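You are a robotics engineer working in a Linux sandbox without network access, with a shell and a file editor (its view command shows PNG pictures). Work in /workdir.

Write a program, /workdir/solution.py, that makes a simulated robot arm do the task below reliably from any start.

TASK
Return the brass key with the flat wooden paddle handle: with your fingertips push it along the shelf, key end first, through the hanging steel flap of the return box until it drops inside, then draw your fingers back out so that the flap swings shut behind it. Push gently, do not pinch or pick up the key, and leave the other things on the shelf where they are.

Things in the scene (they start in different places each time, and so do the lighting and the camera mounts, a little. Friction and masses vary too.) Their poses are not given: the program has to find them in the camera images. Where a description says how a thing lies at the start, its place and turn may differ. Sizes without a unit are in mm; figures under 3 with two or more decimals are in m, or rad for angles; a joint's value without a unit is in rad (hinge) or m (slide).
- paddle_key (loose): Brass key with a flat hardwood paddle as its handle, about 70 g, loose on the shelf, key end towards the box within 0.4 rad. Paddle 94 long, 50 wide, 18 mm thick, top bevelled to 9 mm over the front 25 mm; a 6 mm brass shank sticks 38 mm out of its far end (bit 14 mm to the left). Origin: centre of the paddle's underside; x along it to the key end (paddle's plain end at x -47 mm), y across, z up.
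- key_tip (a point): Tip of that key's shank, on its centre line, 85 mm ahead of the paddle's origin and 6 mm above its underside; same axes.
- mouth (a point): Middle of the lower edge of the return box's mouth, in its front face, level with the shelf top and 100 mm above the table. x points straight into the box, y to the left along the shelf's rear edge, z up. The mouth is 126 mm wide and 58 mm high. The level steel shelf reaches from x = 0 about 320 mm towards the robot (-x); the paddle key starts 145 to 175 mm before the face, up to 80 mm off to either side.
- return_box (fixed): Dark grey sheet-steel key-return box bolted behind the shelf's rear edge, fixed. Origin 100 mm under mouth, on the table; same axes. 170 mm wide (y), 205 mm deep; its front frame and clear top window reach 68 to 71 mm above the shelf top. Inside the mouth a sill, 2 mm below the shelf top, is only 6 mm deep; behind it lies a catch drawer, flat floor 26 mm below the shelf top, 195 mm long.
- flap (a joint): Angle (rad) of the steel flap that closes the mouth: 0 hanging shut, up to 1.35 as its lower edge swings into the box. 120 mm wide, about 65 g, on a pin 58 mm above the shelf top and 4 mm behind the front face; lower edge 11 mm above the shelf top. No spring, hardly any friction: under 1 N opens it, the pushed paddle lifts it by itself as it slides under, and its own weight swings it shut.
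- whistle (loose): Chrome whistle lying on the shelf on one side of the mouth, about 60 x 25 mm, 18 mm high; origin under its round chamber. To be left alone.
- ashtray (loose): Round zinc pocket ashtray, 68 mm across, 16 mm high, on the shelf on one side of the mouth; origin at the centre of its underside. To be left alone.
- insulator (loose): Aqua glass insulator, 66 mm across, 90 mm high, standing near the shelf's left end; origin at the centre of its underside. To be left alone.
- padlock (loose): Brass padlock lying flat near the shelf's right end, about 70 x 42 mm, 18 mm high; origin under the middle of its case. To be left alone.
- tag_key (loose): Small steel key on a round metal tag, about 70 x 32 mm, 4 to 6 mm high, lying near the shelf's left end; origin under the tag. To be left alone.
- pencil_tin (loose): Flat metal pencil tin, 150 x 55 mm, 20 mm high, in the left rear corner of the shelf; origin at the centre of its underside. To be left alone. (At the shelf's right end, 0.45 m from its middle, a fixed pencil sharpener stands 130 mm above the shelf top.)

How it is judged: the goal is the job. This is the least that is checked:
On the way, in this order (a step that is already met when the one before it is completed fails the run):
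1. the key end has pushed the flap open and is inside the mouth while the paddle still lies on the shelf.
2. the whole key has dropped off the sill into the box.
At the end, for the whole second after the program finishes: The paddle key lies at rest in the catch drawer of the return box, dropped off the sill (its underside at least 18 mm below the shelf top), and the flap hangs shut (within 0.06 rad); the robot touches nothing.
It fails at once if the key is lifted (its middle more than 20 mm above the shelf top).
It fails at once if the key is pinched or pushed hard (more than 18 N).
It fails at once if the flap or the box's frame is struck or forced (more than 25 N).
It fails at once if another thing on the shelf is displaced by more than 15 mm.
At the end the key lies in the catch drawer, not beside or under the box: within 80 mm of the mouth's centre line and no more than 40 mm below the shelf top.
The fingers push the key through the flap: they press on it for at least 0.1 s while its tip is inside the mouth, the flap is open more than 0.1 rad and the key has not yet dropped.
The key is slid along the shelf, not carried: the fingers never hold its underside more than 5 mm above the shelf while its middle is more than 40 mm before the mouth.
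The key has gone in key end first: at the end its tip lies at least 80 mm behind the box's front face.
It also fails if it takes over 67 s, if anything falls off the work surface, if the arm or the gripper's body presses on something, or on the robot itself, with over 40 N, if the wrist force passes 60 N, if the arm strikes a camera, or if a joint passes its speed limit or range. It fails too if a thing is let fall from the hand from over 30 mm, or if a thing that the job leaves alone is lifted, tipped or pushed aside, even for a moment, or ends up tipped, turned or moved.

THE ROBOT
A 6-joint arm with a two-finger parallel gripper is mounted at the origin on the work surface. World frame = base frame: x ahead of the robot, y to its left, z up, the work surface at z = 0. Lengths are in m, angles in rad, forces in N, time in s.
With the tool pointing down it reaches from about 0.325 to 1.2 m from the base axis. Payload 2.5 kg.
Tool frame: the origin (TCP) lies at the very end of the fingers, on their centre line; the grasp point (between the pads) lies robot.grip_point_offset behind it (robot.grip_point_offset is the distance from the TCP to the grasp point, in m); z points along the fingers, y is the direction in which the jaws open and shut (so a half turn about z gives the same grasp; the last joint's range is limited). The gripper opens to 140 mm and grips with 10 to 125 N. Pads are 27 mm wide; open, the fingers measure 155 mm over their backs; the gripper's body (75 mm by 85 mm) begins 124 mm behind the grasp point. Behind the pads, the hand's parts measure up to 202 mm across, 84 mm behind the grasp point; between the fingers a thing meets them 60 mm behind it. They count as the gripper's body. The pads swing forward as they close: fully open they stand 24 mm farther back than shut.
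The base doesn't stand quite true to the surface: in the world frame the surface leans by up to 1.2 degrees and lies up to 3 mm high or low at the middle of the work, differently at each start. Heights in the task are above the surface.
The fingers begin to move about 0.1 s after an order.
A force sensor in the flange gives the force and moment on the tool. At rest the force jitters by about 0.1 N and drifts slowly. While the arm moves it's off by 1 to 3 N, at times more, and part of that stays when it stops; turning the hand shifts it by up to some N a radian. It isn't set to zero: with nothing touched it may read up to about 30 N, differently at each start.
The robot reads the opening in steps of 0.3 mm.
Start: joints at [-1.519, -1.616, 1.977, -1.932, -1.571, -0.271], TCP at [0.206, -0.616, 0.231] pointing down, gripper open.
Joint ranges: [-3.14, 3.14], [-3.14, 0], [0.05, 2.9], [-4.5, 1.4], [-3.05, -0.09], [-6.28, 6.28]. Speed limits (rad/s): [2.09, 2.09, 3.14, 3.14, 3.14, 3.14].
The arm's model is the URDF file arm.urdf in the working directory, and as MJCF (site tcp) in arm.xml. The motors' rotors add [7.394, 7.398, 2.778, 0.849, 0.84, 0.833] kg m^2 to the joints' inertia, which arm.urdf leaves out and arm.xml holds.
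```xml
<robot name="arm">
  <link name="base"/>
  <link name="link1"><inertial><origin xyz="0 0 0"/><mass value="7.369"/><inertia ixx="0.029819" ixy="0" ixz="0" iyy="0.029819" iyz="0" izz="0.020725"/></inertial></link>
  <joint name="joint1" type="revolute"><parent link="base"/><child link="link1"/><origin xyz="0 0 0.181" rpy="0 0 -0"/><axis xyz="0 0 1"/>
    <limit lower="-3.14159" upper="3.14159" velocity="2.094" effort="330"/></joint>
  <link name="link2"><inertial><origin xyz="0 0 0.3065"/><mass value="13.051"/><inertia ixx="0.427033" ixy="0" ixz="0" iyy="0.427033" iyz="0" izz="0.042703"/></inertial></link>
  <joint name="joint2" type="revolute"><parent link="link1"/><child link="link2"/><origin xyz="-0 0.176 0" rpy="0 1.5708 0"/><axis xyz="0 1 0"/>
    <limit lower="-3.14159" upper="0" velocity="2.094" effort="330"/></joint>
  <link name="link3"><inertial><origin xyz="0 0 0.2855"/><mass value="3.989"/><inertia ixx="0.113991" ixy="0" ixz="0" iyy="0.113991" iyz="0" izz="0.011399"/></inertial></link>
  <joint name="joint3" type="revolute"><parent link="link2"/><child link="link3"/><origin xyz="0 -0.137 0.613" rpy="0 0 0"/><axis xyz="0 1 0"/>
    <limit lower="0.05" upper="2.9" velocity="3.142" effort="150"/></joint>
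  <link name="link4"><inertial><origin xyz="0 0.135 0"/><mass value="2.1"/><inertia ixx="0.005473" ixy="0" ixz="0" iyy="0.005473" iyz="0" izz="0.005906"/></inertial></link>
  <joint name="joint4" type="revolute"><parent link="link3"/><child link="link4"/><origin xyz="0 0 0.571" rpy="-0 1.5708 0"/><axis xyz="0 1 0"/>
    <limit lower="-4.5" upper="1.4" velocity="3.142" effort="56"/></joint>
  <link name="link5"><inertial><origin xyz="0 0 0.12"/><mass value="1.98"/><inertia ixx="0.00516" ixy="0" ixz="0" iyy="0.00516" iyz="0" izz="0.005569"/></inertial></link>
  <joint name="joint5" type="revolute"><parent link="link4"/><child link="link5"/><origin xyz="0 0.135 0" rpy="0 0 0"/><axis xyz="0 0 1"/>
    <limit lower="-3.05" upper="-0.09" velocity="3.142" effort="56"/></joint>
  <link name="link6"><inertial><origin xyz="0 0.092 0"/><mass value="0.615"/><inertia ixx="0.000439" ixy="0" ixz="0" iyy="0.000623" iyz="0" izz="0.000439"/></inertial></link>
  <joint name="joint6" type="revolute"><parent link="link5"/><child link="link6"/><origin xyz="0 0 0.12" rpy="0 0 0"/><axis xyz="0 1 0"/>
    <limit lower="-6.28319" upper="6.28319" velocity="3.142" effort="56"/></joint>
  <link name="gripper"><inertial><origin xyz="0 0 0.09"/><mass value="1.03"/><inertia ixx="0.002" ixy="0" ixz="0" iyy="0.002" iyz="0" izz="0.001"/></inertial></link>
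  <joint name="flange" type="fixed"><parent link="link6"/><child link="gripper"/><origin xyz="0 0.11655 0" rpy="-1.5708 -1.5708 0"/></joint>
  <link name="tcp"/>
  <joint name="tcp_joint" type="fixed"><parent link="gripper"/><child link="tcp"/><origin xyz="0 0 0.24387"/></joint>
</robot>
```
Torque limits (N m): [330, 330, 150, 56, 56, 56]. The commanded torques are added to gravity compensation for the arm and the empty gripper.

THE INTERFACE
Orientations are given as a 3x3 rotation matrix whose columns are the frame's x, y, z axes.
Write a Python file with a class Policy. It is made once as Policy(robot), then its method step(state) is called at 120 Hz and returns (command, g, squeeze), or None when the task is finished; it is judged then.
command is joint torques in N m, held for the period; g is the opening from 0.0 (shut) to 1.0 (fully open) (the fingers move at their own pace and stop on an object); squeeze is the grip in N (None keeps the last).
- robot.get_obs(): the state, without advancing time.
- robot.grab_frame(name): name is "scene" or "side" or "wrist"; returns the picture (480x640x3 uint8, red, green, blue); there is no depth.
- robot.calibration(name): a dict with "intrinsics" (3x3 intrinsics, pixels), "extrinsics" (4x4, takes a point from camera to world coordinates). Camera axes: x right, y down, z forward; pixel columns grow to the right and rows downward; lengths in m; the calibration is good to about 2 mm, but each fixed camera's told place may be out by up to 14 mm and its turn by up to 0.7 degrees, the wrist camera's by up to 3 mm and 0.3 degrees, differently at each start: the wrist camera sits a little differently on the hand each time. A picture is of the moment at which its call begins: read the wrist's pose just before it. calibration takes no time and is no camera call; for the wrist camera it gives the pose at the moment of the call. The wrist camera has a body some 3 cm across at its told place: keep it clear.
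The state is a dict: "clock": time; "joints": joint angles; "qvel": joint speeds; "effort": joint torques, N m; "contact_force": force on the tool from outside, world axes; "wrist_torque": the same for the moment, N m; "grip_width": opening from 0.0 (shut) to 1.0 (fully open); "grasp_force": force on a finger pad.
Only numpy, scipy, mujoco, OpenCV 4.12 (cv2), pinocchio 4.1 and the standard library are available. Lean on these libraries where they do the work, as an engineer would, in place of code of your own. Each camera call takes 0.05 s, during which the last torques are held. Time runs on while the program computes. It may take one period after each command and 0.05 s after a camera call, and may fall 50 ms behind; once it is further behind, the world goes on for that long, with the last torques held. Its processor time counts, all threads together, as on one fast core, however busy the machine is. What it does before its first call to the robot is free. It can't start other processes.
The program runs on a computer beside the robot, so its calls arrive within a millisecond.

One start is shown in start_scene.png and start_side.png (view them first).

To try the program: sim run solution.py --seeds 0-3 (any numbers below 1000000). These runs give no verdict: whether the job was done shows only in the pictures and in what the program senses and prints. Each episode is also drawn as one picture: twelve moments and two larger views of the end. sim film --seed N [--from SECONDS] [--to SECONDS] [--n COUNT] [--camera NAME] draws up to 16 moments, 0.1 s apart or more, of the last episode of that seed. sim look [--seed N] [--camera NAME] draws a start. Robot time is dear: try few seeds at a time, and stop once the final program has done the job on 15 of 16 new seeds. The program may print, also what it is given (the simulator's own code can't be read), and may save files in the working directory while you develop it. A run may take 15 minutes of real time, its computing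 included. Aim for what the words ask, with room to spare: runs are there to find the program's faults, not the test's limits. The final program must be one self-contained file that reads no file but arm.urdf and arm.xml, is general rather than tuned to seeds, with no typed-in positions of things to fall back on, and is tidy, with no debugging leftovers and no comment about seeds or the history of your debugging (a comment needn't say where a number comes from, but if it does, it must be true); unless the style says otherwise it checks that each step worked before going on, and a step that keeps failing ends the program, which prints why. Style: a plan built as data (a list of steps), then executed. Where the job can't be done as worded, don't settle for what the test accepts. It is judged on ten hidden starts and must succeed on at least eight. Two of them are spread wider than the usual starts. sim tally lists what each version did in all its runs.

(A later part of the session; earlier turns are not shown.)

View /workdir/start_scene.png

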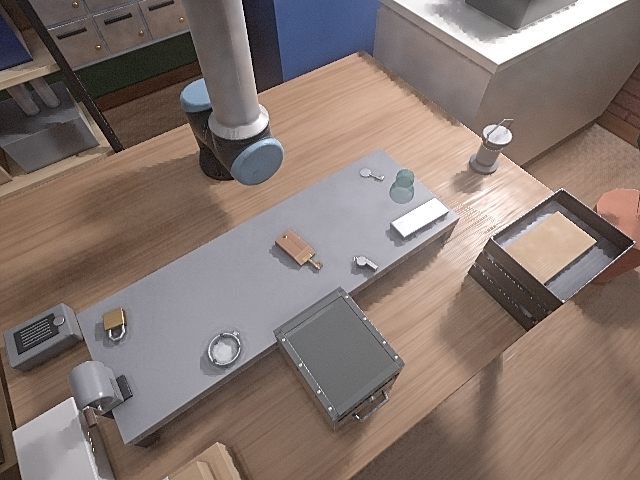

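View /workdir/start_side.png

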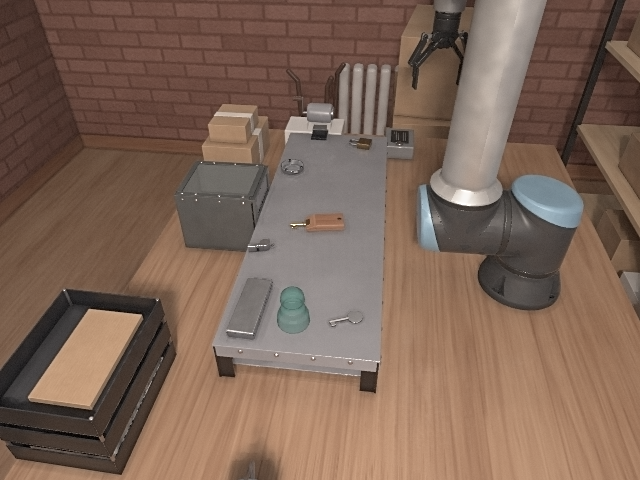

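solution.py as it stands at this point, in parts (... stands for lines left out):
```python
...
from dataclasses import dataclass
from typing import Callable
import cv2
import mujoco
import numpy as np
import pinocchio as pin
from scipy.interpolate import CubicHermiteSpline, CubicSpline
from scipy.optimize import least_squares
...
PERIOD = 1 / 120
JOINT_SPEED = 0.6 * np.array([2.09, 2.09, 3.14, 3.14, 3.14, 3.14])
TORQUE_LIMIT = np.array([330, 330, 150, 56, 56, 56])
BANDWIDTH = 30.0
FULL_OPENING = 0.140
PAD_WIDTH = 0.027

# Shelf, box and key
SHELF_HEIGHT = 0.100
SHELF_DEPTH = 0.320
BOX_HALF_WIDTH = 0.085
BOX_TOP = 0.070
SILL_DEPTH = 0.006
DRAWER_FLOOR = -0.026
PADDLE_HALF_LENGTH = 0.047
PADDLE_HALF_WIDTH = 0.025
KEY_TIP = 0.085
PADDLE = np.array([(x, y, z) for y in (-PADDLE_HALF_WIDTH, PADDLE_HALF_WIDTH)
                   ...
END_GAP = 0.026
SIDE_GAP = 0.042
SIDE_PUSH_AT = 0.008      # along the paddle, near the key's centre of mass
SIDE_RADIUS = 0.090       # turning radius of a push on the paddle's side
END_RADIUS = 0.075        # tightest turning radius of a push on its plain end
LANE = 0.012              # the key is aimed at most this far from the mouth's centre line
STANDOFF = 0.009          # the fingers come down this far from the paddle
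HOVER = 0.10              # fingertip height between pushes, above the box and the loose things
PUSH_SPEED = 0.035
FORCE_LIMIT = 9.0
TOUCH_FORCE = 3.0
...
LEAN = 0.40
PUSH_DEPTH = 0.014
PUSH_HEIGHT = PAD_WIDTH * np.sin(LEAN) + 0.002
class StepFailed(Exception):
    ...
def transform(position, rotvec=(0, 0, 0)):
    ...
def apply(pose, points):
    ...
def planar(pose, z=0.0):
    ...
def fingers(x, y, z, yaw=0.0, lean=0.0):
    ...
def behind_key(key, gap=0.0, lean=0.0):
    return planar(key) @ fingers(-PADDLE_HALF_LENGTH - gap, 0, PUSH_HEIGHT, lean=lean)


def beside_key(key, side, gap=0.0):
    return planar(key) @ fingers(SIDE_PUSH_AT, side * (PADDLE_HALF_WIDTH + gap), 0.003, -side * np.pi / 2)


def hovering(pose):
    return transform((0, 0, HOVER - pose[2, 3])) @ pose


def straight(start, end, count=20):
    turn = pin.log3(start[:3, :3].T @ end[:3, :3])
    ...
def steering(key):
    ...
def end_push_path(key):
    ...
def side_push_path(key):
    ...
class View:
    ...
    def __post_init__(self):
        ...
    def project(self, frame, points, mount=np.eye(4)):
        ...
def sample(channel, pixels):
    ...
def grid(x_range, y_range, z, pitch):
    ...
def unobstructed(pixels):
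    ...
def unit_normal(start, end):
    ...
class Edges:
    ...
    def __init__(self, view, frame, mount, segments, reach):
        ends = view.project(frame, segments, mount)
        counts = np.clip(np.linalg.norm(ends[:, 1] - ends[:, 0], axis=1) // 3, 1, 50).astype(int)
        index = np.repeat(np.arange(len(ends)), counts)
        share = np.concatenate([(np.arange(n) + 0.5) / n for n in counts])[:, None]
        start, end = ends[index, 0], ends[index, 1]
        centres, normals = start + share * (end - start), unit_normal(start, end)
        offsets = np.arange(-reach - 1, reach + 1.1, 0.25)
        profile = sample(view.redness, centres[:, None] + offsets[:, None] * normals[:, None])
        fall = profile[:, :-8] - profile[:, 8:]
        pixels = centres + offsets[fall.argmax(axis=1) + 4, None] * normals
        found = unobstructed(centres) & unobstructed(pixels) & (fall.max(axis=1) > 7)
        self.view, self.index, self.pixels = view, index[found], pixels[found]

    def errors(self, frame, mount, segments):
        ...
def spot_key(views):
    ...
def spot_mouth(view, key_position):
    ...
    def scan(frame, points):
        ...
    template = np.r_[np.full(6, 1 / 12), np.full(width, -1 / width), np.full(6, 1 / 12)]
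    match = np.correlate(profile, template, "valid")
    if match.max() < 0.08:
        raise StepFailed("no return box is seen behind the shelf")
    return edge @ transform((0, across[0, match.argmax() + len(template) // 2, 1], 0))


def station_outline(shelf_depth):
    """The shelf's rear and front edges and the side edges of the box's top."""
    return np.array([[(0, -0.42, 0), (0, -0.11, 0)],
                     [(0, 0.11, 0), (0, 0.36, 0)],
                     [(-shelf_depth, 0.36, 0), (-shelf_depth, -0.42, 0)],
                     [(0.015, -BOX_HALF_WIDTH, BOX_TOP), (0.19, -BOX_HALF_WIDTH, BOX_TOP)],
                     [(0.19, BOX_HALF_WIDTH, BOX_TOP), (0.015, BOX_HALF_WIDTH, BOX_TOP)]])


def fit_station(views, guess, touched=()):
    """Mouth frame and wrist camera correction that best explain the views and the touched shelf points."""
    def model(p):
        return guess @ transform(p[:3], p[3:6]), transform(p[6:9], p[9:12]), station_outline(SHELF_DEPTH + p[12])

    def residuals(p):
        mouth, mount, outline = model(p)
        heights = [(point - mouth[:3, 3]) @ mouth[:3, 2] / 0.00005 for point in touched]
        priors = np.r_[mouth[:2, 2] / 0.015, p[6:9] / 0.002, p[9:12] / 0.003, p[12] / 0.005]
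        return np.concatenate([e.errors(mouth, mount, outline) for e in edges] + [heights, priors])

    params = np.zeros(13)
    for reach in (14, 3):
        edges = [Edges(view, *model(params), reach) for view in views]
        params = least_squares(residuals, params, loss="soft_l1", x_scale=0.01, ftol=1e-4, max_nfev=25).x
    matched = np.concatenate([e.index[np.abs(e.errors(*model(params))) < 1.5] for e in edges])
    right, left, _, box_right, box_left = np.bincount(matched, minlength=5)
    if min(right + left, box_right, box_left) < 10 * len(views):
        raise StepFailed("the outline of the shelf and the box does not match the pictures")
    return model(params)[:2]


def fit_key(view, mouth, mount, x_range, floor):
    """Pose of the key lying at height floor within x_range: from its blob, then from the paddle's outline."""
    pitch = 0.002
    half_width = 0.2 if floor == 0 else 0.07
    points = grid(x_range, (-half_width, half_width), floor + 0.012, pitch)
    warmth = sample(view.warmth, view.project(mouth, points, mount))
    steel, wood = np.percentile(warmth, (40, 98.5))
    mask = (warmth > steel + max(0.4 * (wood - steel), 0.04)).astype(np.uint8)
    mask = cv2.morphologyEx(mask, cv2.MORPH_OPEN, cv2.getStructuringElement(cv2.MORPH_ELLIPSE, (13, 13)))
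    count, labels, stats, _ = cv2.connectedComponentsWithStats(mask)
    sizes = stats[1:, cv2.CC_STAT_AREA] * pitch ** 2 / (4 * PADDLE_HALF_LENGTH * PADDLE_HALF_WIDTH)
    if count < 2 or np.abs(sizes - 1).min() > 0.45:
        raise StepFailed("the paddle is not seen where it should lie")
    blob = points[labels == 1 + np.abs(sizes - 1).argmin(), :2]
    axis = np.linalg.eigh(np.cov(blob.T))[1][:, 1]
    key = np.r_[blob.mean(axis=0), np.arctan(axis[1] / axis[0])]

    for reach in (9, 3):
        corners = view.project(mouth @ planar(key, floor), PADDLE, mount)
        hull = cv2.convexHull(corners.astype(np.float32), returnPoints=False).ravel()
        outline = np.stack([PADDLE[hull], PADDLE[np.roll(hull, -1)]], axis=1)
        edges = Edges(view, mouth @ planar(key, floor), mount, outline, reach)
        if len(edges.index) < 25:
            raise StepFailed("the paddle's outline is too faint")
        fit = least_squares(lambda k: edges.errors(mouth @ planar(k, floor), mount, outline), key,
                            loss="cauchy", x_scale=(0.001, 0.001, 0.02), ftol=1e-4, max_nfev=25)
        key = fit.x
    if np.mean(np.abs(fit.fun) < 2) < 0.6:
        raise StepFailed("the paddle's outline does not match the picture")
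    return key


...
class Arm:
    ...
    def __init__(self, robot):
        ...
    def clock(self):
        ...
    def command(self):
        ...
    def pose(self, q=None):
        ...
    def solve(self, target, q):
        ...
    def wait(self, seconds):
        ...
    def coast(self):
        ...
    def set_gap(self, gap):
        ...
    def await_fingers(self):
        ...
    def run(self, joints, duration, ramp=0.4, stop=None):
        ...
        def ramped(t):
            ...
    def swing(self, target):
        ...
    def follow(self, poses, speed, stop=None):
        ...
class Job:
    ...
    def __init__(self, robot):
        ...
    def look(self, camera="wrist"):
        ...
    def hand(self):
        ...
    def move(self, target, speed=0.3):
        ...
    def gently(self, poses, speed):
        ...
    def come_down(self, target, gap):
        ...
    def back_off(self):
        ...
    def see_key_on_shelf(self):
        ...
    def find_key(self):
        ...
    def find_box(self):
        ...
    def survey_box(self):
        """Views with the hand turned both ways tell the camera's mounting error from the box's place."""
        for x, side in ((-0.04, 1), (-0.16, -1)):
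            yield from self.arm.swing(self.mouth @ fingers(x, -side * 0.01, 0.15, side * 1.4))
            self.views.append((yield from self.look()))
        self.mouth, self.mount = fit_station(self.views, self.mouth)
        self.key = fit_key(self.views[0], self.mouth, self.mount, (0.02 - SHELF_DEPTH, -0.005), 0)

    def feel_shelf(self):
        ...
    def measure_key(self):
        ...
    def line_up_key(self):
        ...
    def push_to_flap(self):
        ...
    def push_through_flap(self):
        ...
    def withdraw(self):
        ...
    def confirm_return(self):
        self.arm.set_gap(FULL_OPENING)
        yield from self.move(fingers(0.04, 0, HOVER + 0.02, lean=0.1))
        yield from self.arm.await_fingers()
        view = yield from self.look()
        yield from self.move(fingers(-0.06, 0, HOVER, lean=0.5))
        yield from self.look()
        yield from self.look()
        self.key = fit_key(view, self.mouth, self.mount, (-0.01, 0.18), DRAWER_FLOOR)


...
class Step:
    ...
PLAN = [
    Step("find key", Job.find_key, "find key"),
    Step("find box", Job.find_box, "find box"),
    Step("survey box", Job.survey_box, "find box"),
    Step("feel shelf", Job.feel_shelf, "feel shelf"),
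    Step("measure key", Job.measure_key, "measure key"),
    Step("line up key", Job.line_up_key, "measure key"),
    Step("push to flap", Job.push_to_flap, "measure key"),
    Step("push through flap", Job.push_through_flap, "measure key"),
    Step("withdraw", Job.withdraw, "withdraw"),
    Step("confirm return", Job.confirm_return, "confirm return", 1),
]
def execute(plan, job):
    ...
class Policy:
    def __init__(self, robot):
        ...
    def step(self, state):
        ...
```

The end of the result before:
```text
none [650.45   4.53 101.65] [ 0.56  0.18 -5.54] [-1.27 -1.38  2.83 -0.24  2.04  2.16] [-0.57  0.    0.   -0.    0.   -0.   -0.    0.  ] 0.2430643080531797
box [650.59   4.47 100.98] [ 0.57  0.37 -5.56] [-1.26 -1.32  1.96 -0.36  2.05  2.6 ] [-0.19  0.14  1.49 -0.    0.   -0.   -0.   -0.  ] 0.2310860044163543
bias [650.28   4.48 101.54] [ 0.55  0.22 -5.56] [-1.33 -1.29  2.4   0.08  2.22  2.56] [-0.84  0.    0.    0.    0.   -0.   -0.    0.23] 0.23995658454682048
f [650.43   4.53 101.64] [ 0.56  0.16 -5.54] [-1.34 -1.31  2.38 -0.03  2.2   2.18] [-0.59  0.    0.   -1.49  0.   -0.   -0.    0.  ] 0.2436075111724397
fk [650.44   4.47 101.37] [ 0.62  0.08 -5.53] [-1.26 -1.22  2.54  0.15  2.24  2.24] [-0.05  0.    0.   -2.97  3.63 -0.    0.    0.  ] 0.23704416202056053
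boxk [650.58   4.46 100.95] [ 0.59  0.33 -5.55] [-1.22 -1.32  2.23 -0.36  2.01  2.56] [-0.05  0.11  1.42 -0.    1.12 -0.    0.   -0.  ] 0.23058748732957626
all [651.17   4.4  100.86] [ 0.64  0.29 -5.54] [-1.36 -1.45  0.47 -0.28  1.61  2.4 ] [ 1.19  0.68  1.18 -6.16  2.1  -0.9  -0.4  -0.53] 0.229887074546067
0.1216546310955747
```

```bash
cd /workdir; python3 - <<'E'
s=open('solution.py').read()
def rep(a,b):
    global s
    assert a in s,a
    s=s.replace(a,b)
rep("BOX_TOP = 0.070","BOX_TOP = 0.071")
a=s.index("def station_outline");b=s.index("def fit_key")
s=s[:a]+'''def station_outline(shelf_depth):
    """The shelf's rear edge (right, left), its front edge, and the box's top edges (right, left)."""
    return np.array([[(0, -0.42, 0), (0, -0.11, 0)],
                     [(0, 0.11, 0), (0, 0.36, 0)],
                     [(-shelf_depth, 0.36, 0), (-shelf_depth, -0.42, 0)],
                     [(0.015, -BOX_HALF_WIDTH, BOX_TOP), (0.19, -BOX_HALF_WIDTH, BOX_TOP)],
                     [(0.19, BOX_HALF_WIDTH, BOX_TOP), (0.015, BOX_HALF_WIDTH, BOX_TOP)]])


def station_edges(view, mouth, mount, outline, reach):
    """A top edge of the box is left out if the side wall shows beneath it instead of the table."""
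    edges = Edges(view, mouth, mount, outline, reach)
    camera_y = np.linalg.solve(mouth, view.camera)[1, 3]
    if abs(camera_y) > BOX_HALF_WIDTH - 0.005:
        edges.keep(edges.index != (4 if camera_y > 0 else 3))
    return edges


def fit_station(views, guess, touched=()):
    """Mouth frame and wrist camera correction that best explain the views and the touched shelf points."""
    def model(p):
        return guess @ transform(p[:3], p[3:6]), transform(p[6:9], p[9:12]), station_outline(SHELF_DEPTH + p[12])

    def residuals(p):
        mouth, mount, outline = model(p)
        errors = np.concatenate([e.errors(mouth, mount, outline) for e in edges])
        heights = [(point - mouth[:3, 3]) @ mouth[:3, 2] / 0.0001 for point in touched]
        priors = np.r_[(mouth[2, 3] - SHELF_HEIGHT) / 0.003, mouth[:2, 2] / 0.012,
                       p[6:9] / 0.002, p[9:12] / 0.003, p[12] / 0.002]
        return np.concatenate([errors / (1 + errors ** 2) ** 0.4, heights, priors])   # stray edges count little

    params = np.zeros(13)
    for reach in (14, 3):
        edges = [station_edges(view, *model(params), reach) for view in views]
        params = least_squares(residuals, params, x_scale=0.01, ftol=1e-4, max_nfev=25).x
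    matched = np.concatenate([e.index[np.abs(e.errors(*model(params))) < 1.5] for e in edges])
    right, left, _, box_right, box_left = np.bincount(matched, minlength=5)
    if min(right + left, box_right + box_left) < 15 * len(views):
        raise StepFailed("the outline of the shelf and the box does not match the pictures")
    return model(params)[:2]


'''+s[b:]
rep('''        found = unobstructed(centres) & unobstructed(pixels) & (fall.max(axis=1) > 7)
        self.view, self.index, self.pixels = view, index[found], pixels[found]
''','''        self.view, self.index, self.pixels = view, index, pixels
        self.keep(unobstructed(centres) & unobstructed(pixels) & (fall.max(axis=1) > 7))

    def keep(self, chosen):
        self.index, self.pixels = self.index[chosen], self.pixels[chosen]
''')
rep('''        for x, side in ((-0.04, 1), (-0.16, -1)):
            yield from self.arm.swing(self.mouth @ fingers(x, -side * 0.01, 0.15, side * 1.4))
''','''        for pose in (fingers(-0.04, -0.02, 0.15, 1.4), fingers(-0.16, 0.02, 0.15, -1.4), facing_flap()):
            yield from self.arm.swing(self.mouth @ pose)
''')
rep('''def hovering(''','''def facing_flap():
    return fingers(-0.07, 0, HOVER, lean=0.45)


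def hovering(''')
rep("self.move(fingers(-0.06, 0, HOVER, lean=0.5))","self.move(facing_flap())")
open('solution.py','w').write(s)
E
cat solution.py dev/tail.py > dev/t.py; sim run dev/t.py --seeds 0
```

```text
seed 0: ran (35.22 s)
  peaks (forces smoothed over 0.04 s; joint_speed as a share of its limit): {'wrist_N': 4.15, 'joint_speed': 0.6}
  printed:
    mouth [650.27   2.36 100.  ] [ 0.12  0.24 -5.5 ] mount [ 0.  0. -0.] [0.01 0.01 0.  ] cpu 0.01
    mouth [650.52   4.7  101.78] [ 0.72  0.14 -5.46] mount [-1.35 -1.25  1.79] [-0.01  0.13  0.07] cpu 0.03
    t 8.7 key [-158.85   69.76   -0.4 ] exp None
    touch h -0.22
    mouth [650.55   4.66 101.58] [ 0.73  0.12 -5.48] mount [-1.28 -1.24  1.92] [-0.01  0.12  0.09] cpu 0.03
    t 15.3 key [-158.67   69.9    -0.4 ] exp [-158.85   69.76   -0.4 ]
    t 21.9 key [-91.31  37.5   -0.35] exp [-91.68  37.85  -0.35]
    t 33.9 key [54.24 11.79  0.  ] exp [-91.68  37.85  -0.35]
    The key lies in the drawer and the flap is shut.
    r_94698
seed 0 drawn, picture: /workdir/pics/film_6_0.png
1 run
```

View /workdir/pics/film_6_0.png

```bash
cd /workdir; cat > dev/show.py <<'E'
import sys;sys.path.insert(0,'/workdir')
from solution import *
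import pickle
np.set_printoptions(precision=1,suppress=True,linewidth=200)
R=pickle.load(open('dev/%s.pkl'%sys.argv[1],'rb'));o=[v[0] for v in R['views'][5:]]
while len(o)%3:o.append(o[0]*0)
cv2.imwrite('/tmp/a.png',np.vstack([np.hstack(o[i:i+3]) for i in range(0,len(o),3)])[...,::-1])
L=np.array(R['log']);P=apply(np.linalg.inv(R['mouth']),L[:,4:7])*1e3
for i in range(0,len(L)-24,24):
    if P[i,2]<20:print('%.1f'%L[i,0],P[i],L[i:i+24,1:4].mean(0),np.ptp(L[i:i+24,1:4],axis=0),L[i,7],L[i,8:])
E
python3 dev/show.py r_94698; sim film --seed 0 --from 23.5 --to 29.5 --n 16 --camera wrist;sim film --seed 0 --from 23.5 --to 29.5 --n 12 --camera side
```

View /tmp/a.png

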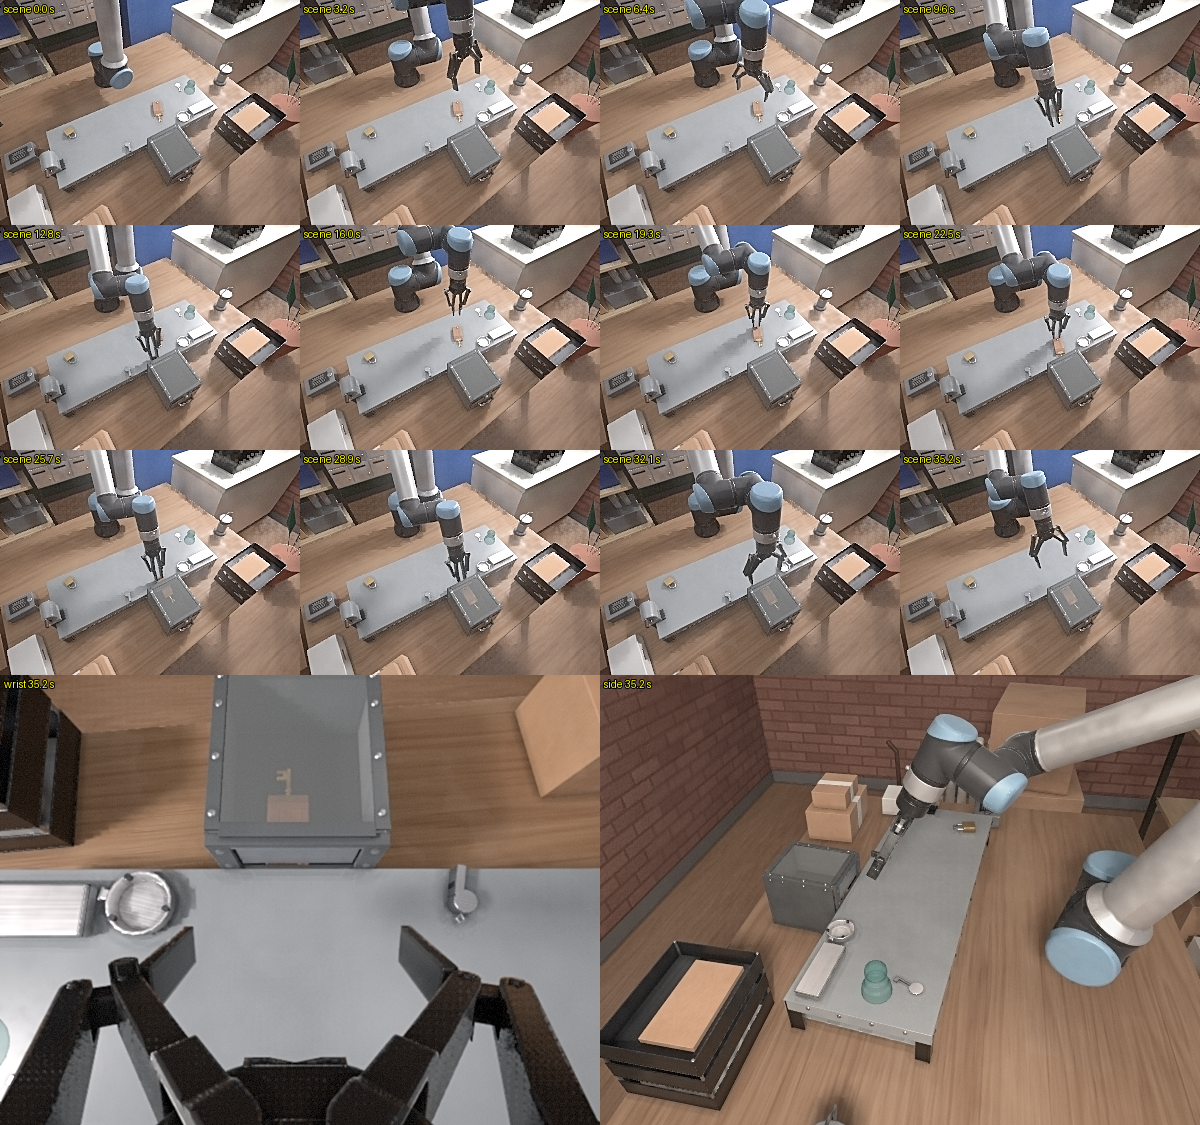

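```text
11.1 [-18.  -23.4  20. ] [ -1.1   8.5 -22.3] [0.9 1.  1.2] 0.0 [-0.4 -1.7  2.5 -2.7 -1.4 -0.3]
11.3 [-18.  -23.4  16.8] [ -1.2   8.5 -22.1] [0.7 0.7 0.8] 0.0 [-0.4 -1.7  2.5 -2.7 -1.4 -0.3]
11.5 [-18.  -23.4  16.7] [ -1.2   8.6 -22. ] [0.6 0.7 0.9] 0.0 [-0.4 -1.7  2.5 -2.7 -1.4 -0.3]
11.7 [-18.  -23.4  16.7] [ -0.8   8.6 -22. ] [0.9 0.6 1. ] 0.0 [-0.4 -1.7  2.5 -2.7 -1.4 -0.3]
11.9 [-18.  -23.4  16.2] [ -0.4   8.5 -22.1] [0.7 0.7 0.9] 0.0 [-0.4 -1.7  2.5 -2.7 -1.4 -0.3]
12.1 [-18.  -23.4  15.3] [ -0.5   8.7 -22. ] [0.8 0.7 0.5] 0.0 [-0.4 -1.7  2.5 -2.7 -1.4 -0.3]
12.3 [-18.  -23.4  14.3] [ -0.8   9.1 -21.7] [0.7 0.6 1. ] 0.0 [-0.4 -1.7  2.5 -2.7 -1.4 -0.3]
12.5 [-18.  -23.4  13.2] [ -0.4   9.  -21.6] [0.9 0.7 0.7] 0.0 [-0.4 -1.7  2.5 -2.7 -1.4 -0.3]
12.7 [-18.  -23.4  12.3] [ -0.3   9.1 -21.6] [0.9 0.8 0.9] 0.0 [-0.4 -1.7  2.5 -2.7 -1.4 -0.3]
12.9 [-18.  -23.4  11.3] [ -0.5   8.7 -20.5] [2.4 1.  4.1] 0.0 [-0.4 -1.7  2.5 -2.7 -1.4 -0.3]
13.1 [-17.9 -23.4  10.5] [ -0.9   8.7 -22.2] [2.6 1.2 6.5] 2.029895279000611 [-0.4 -1.7  2.5 -2.7 -1.4 -0.3]
17.6 [-210.2   91.7   19.8] [  0.3  11.  -20. ] [0.9 1.1 1.4] 0.0 [-0.1 -1.9  2.4 -2.1 -1.6  0.4]
17.8 [-210.2   91.7   14. ] [  0.4  11.4 -19.4] [0.6 0.5 0.6] 0.0 [-0.1 -1.9  2.4 -2.1 -1.6  0.4]
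17.9 [-210.2   91.7   12.5] [  0.7  11.2 -19.1] [0.5 0.5 0.7] 0.0 [-0.1 -1.9  2.4 -2.1 -1.6  0.4]
18.1 [-210.2   91.7   12.5] [  0.6  10.9 -19.3] [1.  1.3 0.6] 0.0 [-0.1 -1.9  2.4 -2.1 -1.6  0.4]
18.4 [-208.9   91.1   12.5] [  0.6  10.6 -19. ] [0.8 0.9 1. ] 0.0 [-0.1 -1.9  2.4 -2.1 -1.6  0.4]
18.6 [-205.8   89.9   12.5] [  0.3  11.  -19.5] [0.7 0.7 1.5] 0.0 [-0.1 -1.9  2.4 -2.1 -1.6  0.4]
18.8 [-202.9   88.6   12.5] [  0.4  11.  -19.7] [1.  1.1 0.6] 0.0 [-0.1 -1.9  2.4 -2.1 -1.6  0.4]
18.9 [-202.    88.2   12.5] [  0.6  10.6 -19.8] [0.7 0.7 0.5] 0.07460357676563945 [-0.1 -1.9  2.4 -2.1 -1.6  0.4]
19.1 [-201.9   88.2   12.5] [  0.1  11.  -19.8] [1.5 0.8 1.4] 0.06838164684097592 [-0.1 -1.9  2.4 -2.1 -1.6  0.4]
19.4 [-199.8   87.8   12.5] [  0.2  11.  -19.8] [1.7 1.1 1.8] 0.07992287451788371 [-0.1 -1.9  2.4 -2.1 -1.6  0.4]
19.6 [-193.7   86.4   12.5] [  0.5  11.5 -19.2] [1.5 1.3 1.2] 0.07830883642142794 [-0.1 -1.9  2.4 -2.1 -1.6  0.4]
19.8 [-187.1   84.4   12.5] [  0.2  11.  -19.4] [1.  0.9 1.1] 0.07666547470336127 [-0.1 -1.8  2.4 -2.1 -1.6  0.4]
19.9 [-180.6   82.1   12.5] [  0.5  11.3 -19.4] [1.1 1.2 1.1] 0.11960365270766715 [-0.1 -1.8  2.4 -2.1 -1.6  0.4]
20.1 [-174.2   79.3   12.5] [  0.5  11.  -19.4] [0.9 0.9 1.2] 0.11679564666877695 [-0.2 -1.8  2.4 -2.1 -1.6  0.4]
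20.4 [-168.    76.2   12.6] [  0.7  11.  -19.4] [1.1 1.3 0.9] 0.10633987014642798 [-0.2 -1.8  2.4 -2.1 -1.6  0.4]
20.6 [-162.    72.9   12.5] [  0.8  11.3 -19.8] [1.3 1.1 0.9] 0.12321744209486951 [-0.2 -1.8  2.4 -2.1 -1.6  0.4]
20.8 [-156.    69.2   12.5] [  0.1  11.  -19.5] [0.9 0.8 2. ] 0.0801825792859745 [-0.2 -1.8  2.4 -2.1 -1.6  0.3]
20.9 [-150.3   65.3   12.5] [  0.3  11.1 -19.3] [1.  1.2 0.8] 0.08772182630423231 [-0.2 -1.8  2.3 -2.1 -1.6  0.3]
21.1 [-144.6   61.2   12.5] [  0.3  11.3 -19.2] [2.  1.7 1.2] 0.12317142511307111 [-0.2 -1.8  2.3 -2.1 -1.6  0.3]
21.4 [-139.2   56.8   12.5] [  0.2  11.3 -19.5] [1. 1. 2.] 0.11719772484411806 [-0.2 -1.8  2.3 -2.1 -1.6  0.3]
21.6 [-136.    54.2   12.6] [  0.3  11.1 -20.1] [1.  0.6 0.7] 0.10769313286473903 [-0.2 -1.8  2.3 -2.1 -1.6  0.2]
21.8 [-135.8   54.    12.5] [  0.4  11.1 -20.1] [0.5 0.8 0.7] 0.04929586408195519 [-0.2 -1.8  2.3 -2.1 -1.6  0.2]
22.0 [-135.8   54.    12.5] [  0.3  11.2 -19.9] [0.9 0.6 0.5] 0.03332784502891428 [-0.2 -1.8  2.3 -2.1 -1.6  0.2]
22.2 [-135.5   53.6   12.5] [ -0.   11.5 -19.6] [1.1 1.  1.1] 0.12553099370052223 [-0.2 -1.8  2.3 -2.1 -1.6  0.2]
22.4 [-132.    50.5   12.5] [ -0.1  11.  -19.5] [1.1 1.6 1.3] 0.12651063465330736 [-0.2 -1.8  2.3 -2.1 -1.6  0.2]
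22.6 [-126.6   45.5   12.5] [ -0.4  10.6 -19.7] [1.7 1.  1.2] 0.08132012647752429 [-0.2 -1.8  2.3 -2.2 -1.6  0.2]
22.8 [-121.2   40.2   12.5] [ -0.5  10.9 -19.7] [1.5 2.4 1. ] 0.09444797893110035 [-0.2 -1.8  2.3 -2.2 -1.6  0.1]
23.0 [-115.8   34.7   12.5] [ -1.1  10.3 -19.9] [1.8 1.4 1.5] 0.10983097368580275 [-0.2 -1.8  2.4 -2.2 -1.6  0.1]
23.2 [-110.3   28.9   12.5] [ -1.   10.3 -20.2] [1.8 1.2 1.3] 0.12708185084647994 [-0.3 -1.8  2.4 -2.3 -1.6  0. ]
23.4 [-104.6   22.9   12.5] [ -0.8   9.9 -20.5] [1.6 1.7 1.5] 0.11304759582799306 [-0.3 -1.8  2.4 -2.4 -1.5 -0.1]
23.6 [-98.7  16.8  12.5] [ -1.7   8.9 -20.9] [2.3 1.7 1.4] 0.10785088476950477 [-0.3 -1.8  2.5 -2.4 -1.5 -0.1]
23.8 [-92.5  11.8  12.5] [ -1.1   9.  -21.4] [1.2 1.2 1.4] 0.13574931384937372 [-0.3 -1.8  2.5 -2.5 -1.5 -0.2]
24.0 [-86.1  12.   12.5] [ -1.4   8.9 -21.6] [0.7 0.9 2.3] 0.11008577155735111 [-0.3 -1.8  2.5 -2.6 -1.5 -0.2]
24.2 [-79.7  12.   12.5] [ -1.2   8.6 -21.3] [1.5 1.2 1.4] 0.1703661657666089 [-0.3 -1.8  2.5 -2.6 -1.5 -0.2]
24.4 [-73.4  12.   12.5] [ -1.8   8.9 -21.4] [1.3 1.4 1.2] 0.21997933188686147 [-0.3 -1.8  2.5 -2.7 -1.5 -0.2]
24.6 [-67.   12.   12.5] [ -2.    9.1 -21.5] [1.8 1.  0.8] 0.21670438785804436 [-0.3 -1.8  2.5 -2.7 -1.5 -0.2]
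24.8 [-60.6  12.   12.5] [ -1.5   8.9 -21.8] [1.2 1.3 0.7] 0.22939277667319402 [-0.3 -1.8  2.5 -2.7 -1.5 -0.2]
25.0 [-54.2  12.   12.5] [ -1.3   8.7 -21.9] [0.8 1.1 0.9] 0.22889158950420097 [-0.3 -1.8  2.5 -2.7 -1.5 -0.2]
25.2 [-47.9  12.   12.5] [ -1.5   8.6 -21.4] [1.1 1.4 1. ] 0.2421132253948599 [-0.3 -1.8  2.5 -2.7 -1.5 -0.2]
25.4 [-41.5  12.   12.5] [ -1.    8.7 -21.6] [1.6 1.1 1.4] 0.2867128248908557 [-0.3 -1.7  2.5 -2.7 -1.5 -0.2]
25.6 [-35.1  12.   12.5] [ -1.3   8.8 -21.6] [1.3 1.1 1.3] 2.774754596757134e-05 [-0.3 -1.7  2.5 -2.7 -1.5 -0.2]
25.8 [-28.8  12.   12.5] [ -1.3   8.7 -21.8] [0.9 0.9 1.2] 0.09820545965339988 [-0.3 -1.7  2.5 -2.7 -1.5 -0.2]
26.0 [-22.4  12.   12.5] [ -1.2   8.6 -21.8] [1.1 1.3 1.9] 0.11037245916668326 [-0.3 -1.7  2.5 -2.7 -1.5 -0.2]
26.2 [-16.1  12.   12.5] [ -1.5   8.5 -22.4] [0.8 1.2 1.2] 0.1210038224235177 [-0.3 -1.7  2.4 -2.7 -1.5 -0.2]
26.4 [-9.7 12.  12.5] [ -1.4   8.6 -22.1] [1.1 1.2 1. ] 0.13507422161637805 [-0.3 -1.7  2.4 -2.7 -1.5 -0.2]
26.6 [-3.3 12.  12.5] [ -1.4   8.6 -22.4] [1.  1.4 0.9] 0.13880019323551096 [-0.3 -1.7  2.4 -2.7 -1.5 -0.2]
26.8 [ 3.  12.  12.5] [ -1.6   8.7 -22.2] [1.4 1.1 1. ] 0.0008600246087553387 [-0.3 -1.7  2.4 -2.7 -1.5 -0.2]
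27.0 [ 9.4 12.  12.5] [ -0.5   8.7 -22.1] [1.4 0.7 1.6] 0.0 [-0.3 -1.6  2.4 -2.7 -1.5 -0.2]
27.2 [13.5 12.  12.6] [ -0.6   9.1 -22.2] [0.8 0.6 0.8] 0.07072763215546729 [-0.3 -1.6  2.4 -2.7 -1.5 -0.2]
27.4 [14.  12.  12.5] [ -0.6   9.1 -22.1] [0.6 0.7 0.5] 0.09015110728796571 [-0.3 -1.6  2.4 -2.7 -1.5 -0.2]
27.6 [14.  12.  12.5] [ -0.7   9.2 -22.2] [0.5 0.5 0.6] 0.06521563958813203 [-0.3 -1.6  2.4 -2.7 -1.5 -0.2]
27.8 [14.  12.  12.5] [ -0.8   9.  -22.2] [0.7 0.5 0.6] 0.08280348163680173 [-0.3 -1.6  2.4 -2.7 -1.5 -0.2]
28.0 [13.4 12.  12.5] [ -0.6   9.  -22.1] [0.8 0.8 0.9] 0.07128560246201232 [-0.3 -1.6  2.4 -2.7 -1.5 -0.2]
28.2 [11.6 12.  12.5] [ -0.5   8.9 -22.1] [1.3 0.7 1. ] 0.05887087040150618 [-0.3 -1.6  2.4 -2.7 -1.5 -0.2]
28.4 [ 9.7 12.  12.5] [ -0.1   8.6 -22. ] [1.2 0.8 1.2] 0.05028297756325628 [-0.3 -1.6  2.4 -2.7 -1.5 -0.2]
28.6 [ 7.6 12.  12.5] [  0.2   9.1 -22. ] [1.  0.9 0.9] 0.02667517022928223 [-0.3 -1.6  2.4 -2.7 -1.5 -0.2]
28.8 [ 5.7 12.  12.5] [ -0.2   9.  -21.9] [0.9 0.9 1.1] 0.018330257444176823 [-0.3 -1.6  2.4 -2.7 -1.5 -0.2]
29.0 [ 3.7 12.  12.5] [ -0.1   8.5 -21.8] [0.8 1.2 0.8] 0.0 [-0.3 -1.7  2.4 -2.7 -1.5 -0.2]
29.2 [ 1.6 12.  12.5] [ -0.3   8.4 -22. ] [0.6 0.9 1. ] 0.0 [-0.3 -1.7  2.4 -2.7 -1.5 -0.2]
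29.4 [ 0.2 12.  12.5] [ -0.2   8.6 -22.2] [0.7 0.6 0.6] 0.0 [-0.3 -1.7  2.4 -2.7 -1.5 -0.2]
29.6 [-0.  12.  12.5] [  0.1   8.8 -22.3] [1.  1.5 1.4] 0.0 [-0.3 -1.7  2.4 -2.7 -1.5 -0.2]
29.8 [-2.5 12.  12.5] [  0.1   9.2 -22.1] [0.8 1.2 1. ] 0.0 [-0.3 -1.7  2.4 -2.7 -1.5 -0.2]
30.0 [-12.5  12.   12.5] [ -0.1   8.6 -21.7] [1.  1.2 1.7] 0.0 [-0.3 -1.7  2.4 -2.7 -1.5 -0.2]
30.2 [-24.5  12.   12.5] [ -0.    8.8 -22.2] [0.9 1.  1.4] 0.0 [-0.3 -1.7  2.5 -2.7 -1.5 -0.2]
30.4 [-35.6  12.   12.5] [ -0.2   8.5 -21.9] [0.8 1.2 0.8] 0.0 [-0.3 -1.7  2.5 -2.7 -1.5 -0.2]
30.6 [-39.9  12.   12.5] [ -0.2   8.7 -22. ] [0.9 0.9 1.4] 0.0 [-0.3 -1.7  2.5 -2.7 -1.5 -0.2]
30.8 [-40.   12.   14.5] [ -0.6   8.6 -23.1] [1.7 1.  1.3] 0.0 [-0.3 -1.7  2.5 -2.7 -1.5 -0.2]
picture: /workdir/pics/part_0_0.png
picture: /workdir/pics/part_1_0.png
```

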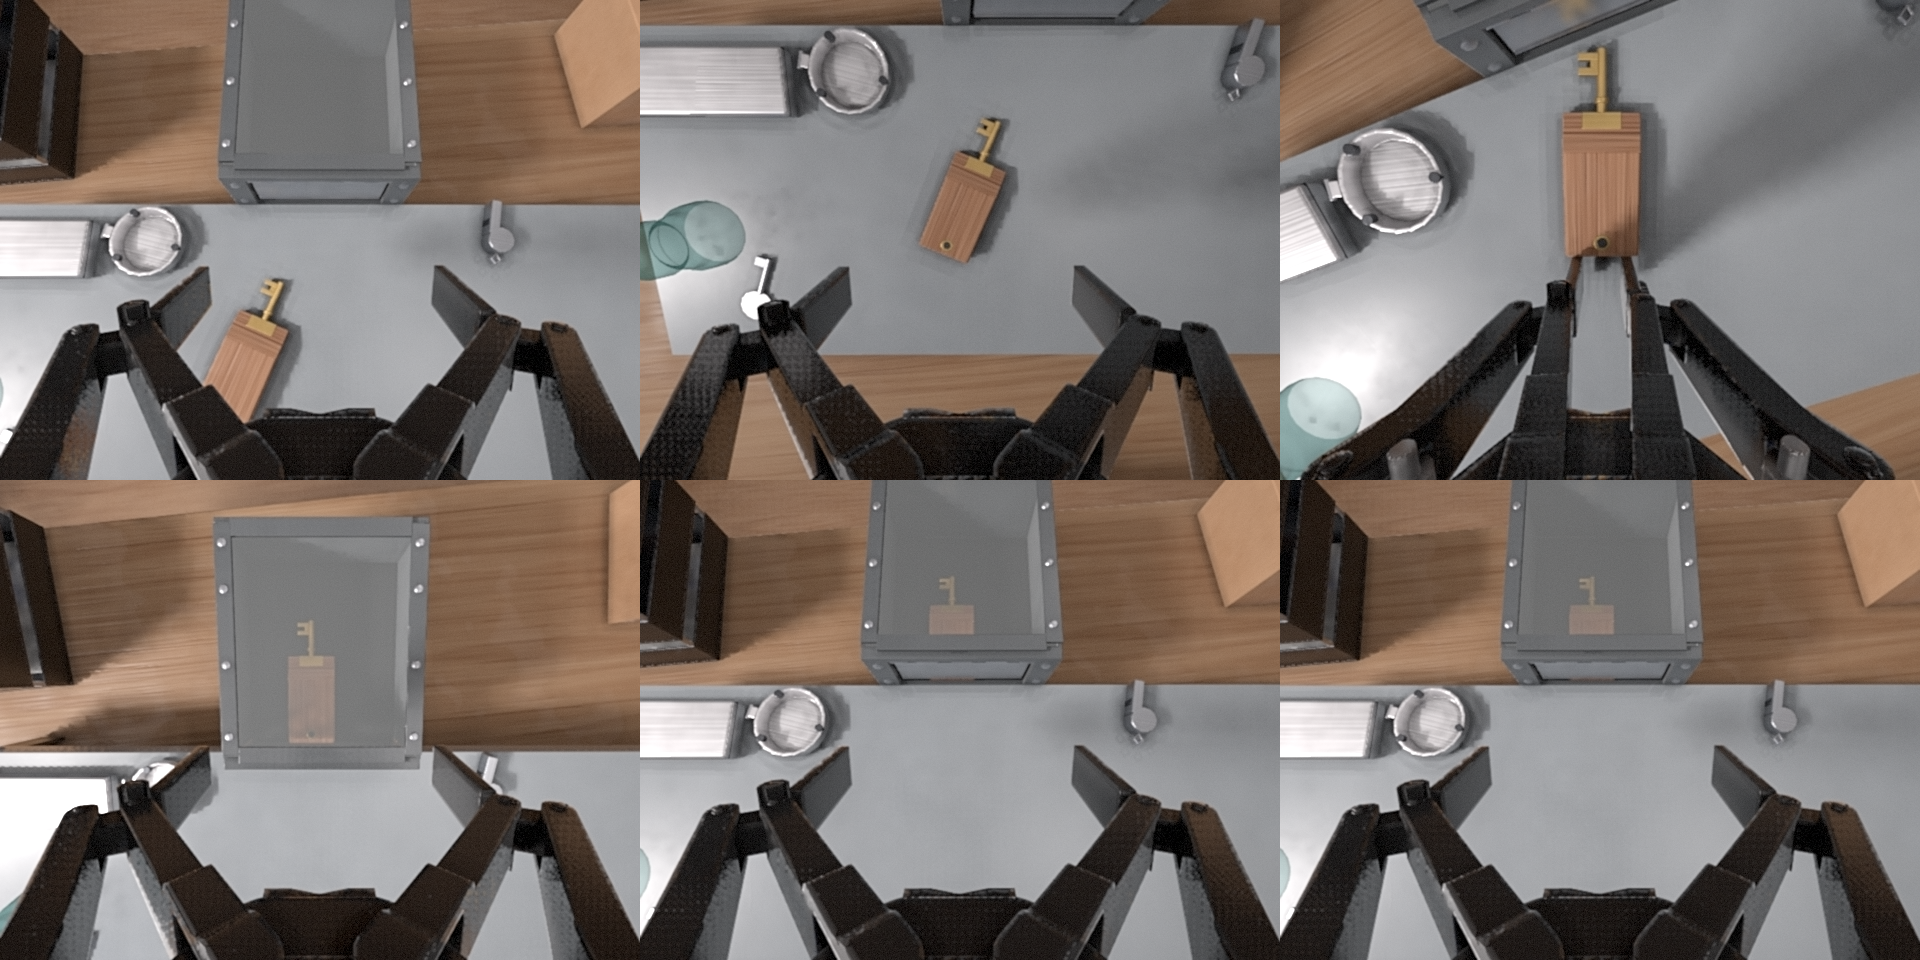

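View /workdir/pics/part_0_0.png

```bash
cd /workdir; cat > dev/fl.py <<'E'
import sys;sys.path.insert(0,'/workdir')
from solution import *
import pickle
np.set_printoptions(precision=0,suppress=True,linewidth=250)
R=pickle.load(open('dev/%s.pkl'%sys.argv[1],'rb'));V=[View(*v[:3]) for v in R['views']]
o=[]
for v in (V[5],V[-1]):
    o.append(cv2.resize(v.image[150:215,210:430],None,fx=6,fy=6,interpolation=cv2.INTER_CUBIC))
    y,z=np.meshgrid(np.arange(-.055,.055,.001),np.arange(0,.05,.002))
    P=np.stack([y*0+.003,y,z],-1);print(sample(v.brightness,v.project(R['mouth'],P,R['mount']))[:,:30].mean(1))
cv2.imwrite('/tmp/a.png',np.vstack(o)[...,::-1])
E
python3 dev/fl.py r_94698
```

View /tmp/a.png

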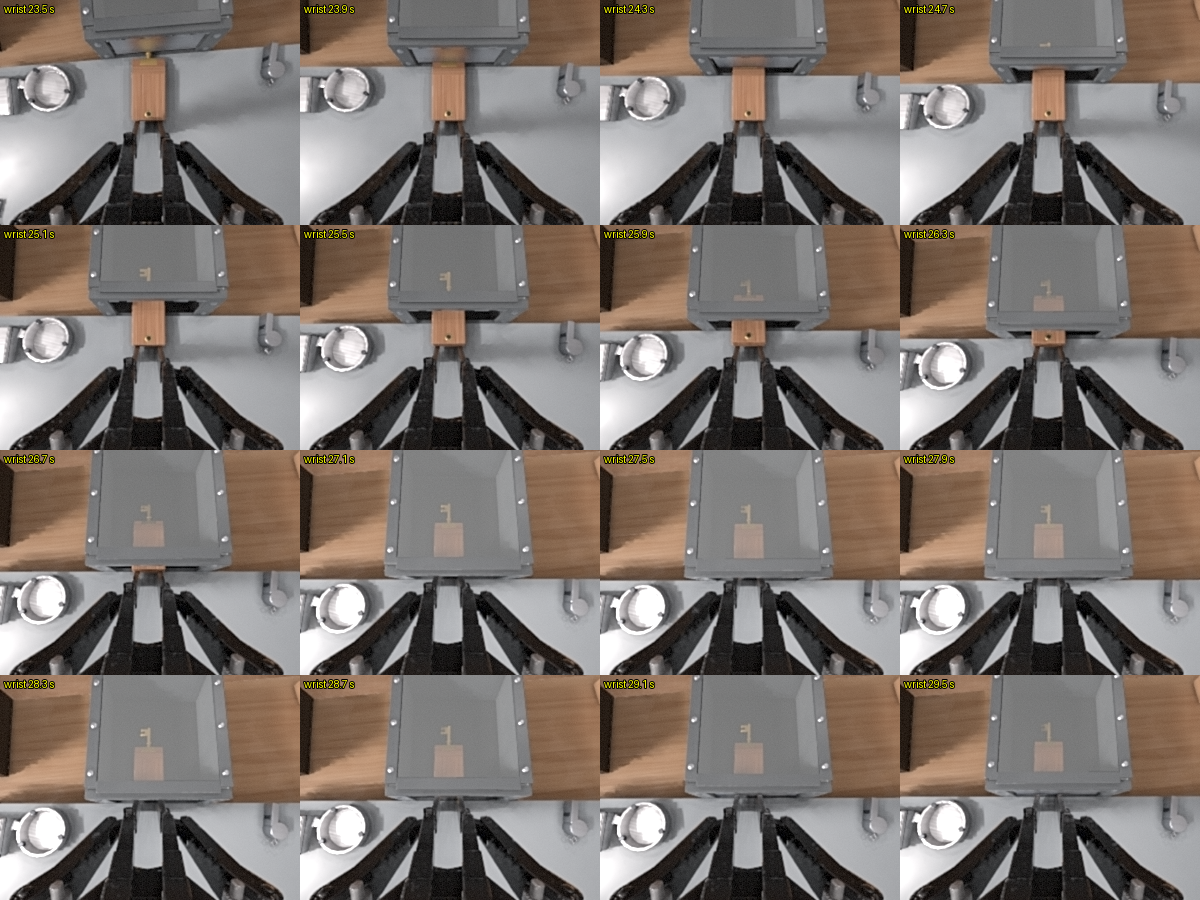

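```text
[ 78.  77.  80.  86.  97. 106. 114. 118. 121. 123. 124. 125. 126. 127. 128. 129. 129. 128. 128. 128. 128. 127. 127. 127. 126.]
[ 76.  71.  65.  61.  65.  75.  89. 100. 108. 112. 114. 117. 119. 120. 121. 122. 123. 123. 123. 124. 124. 124. 125. 125. 125.]
```

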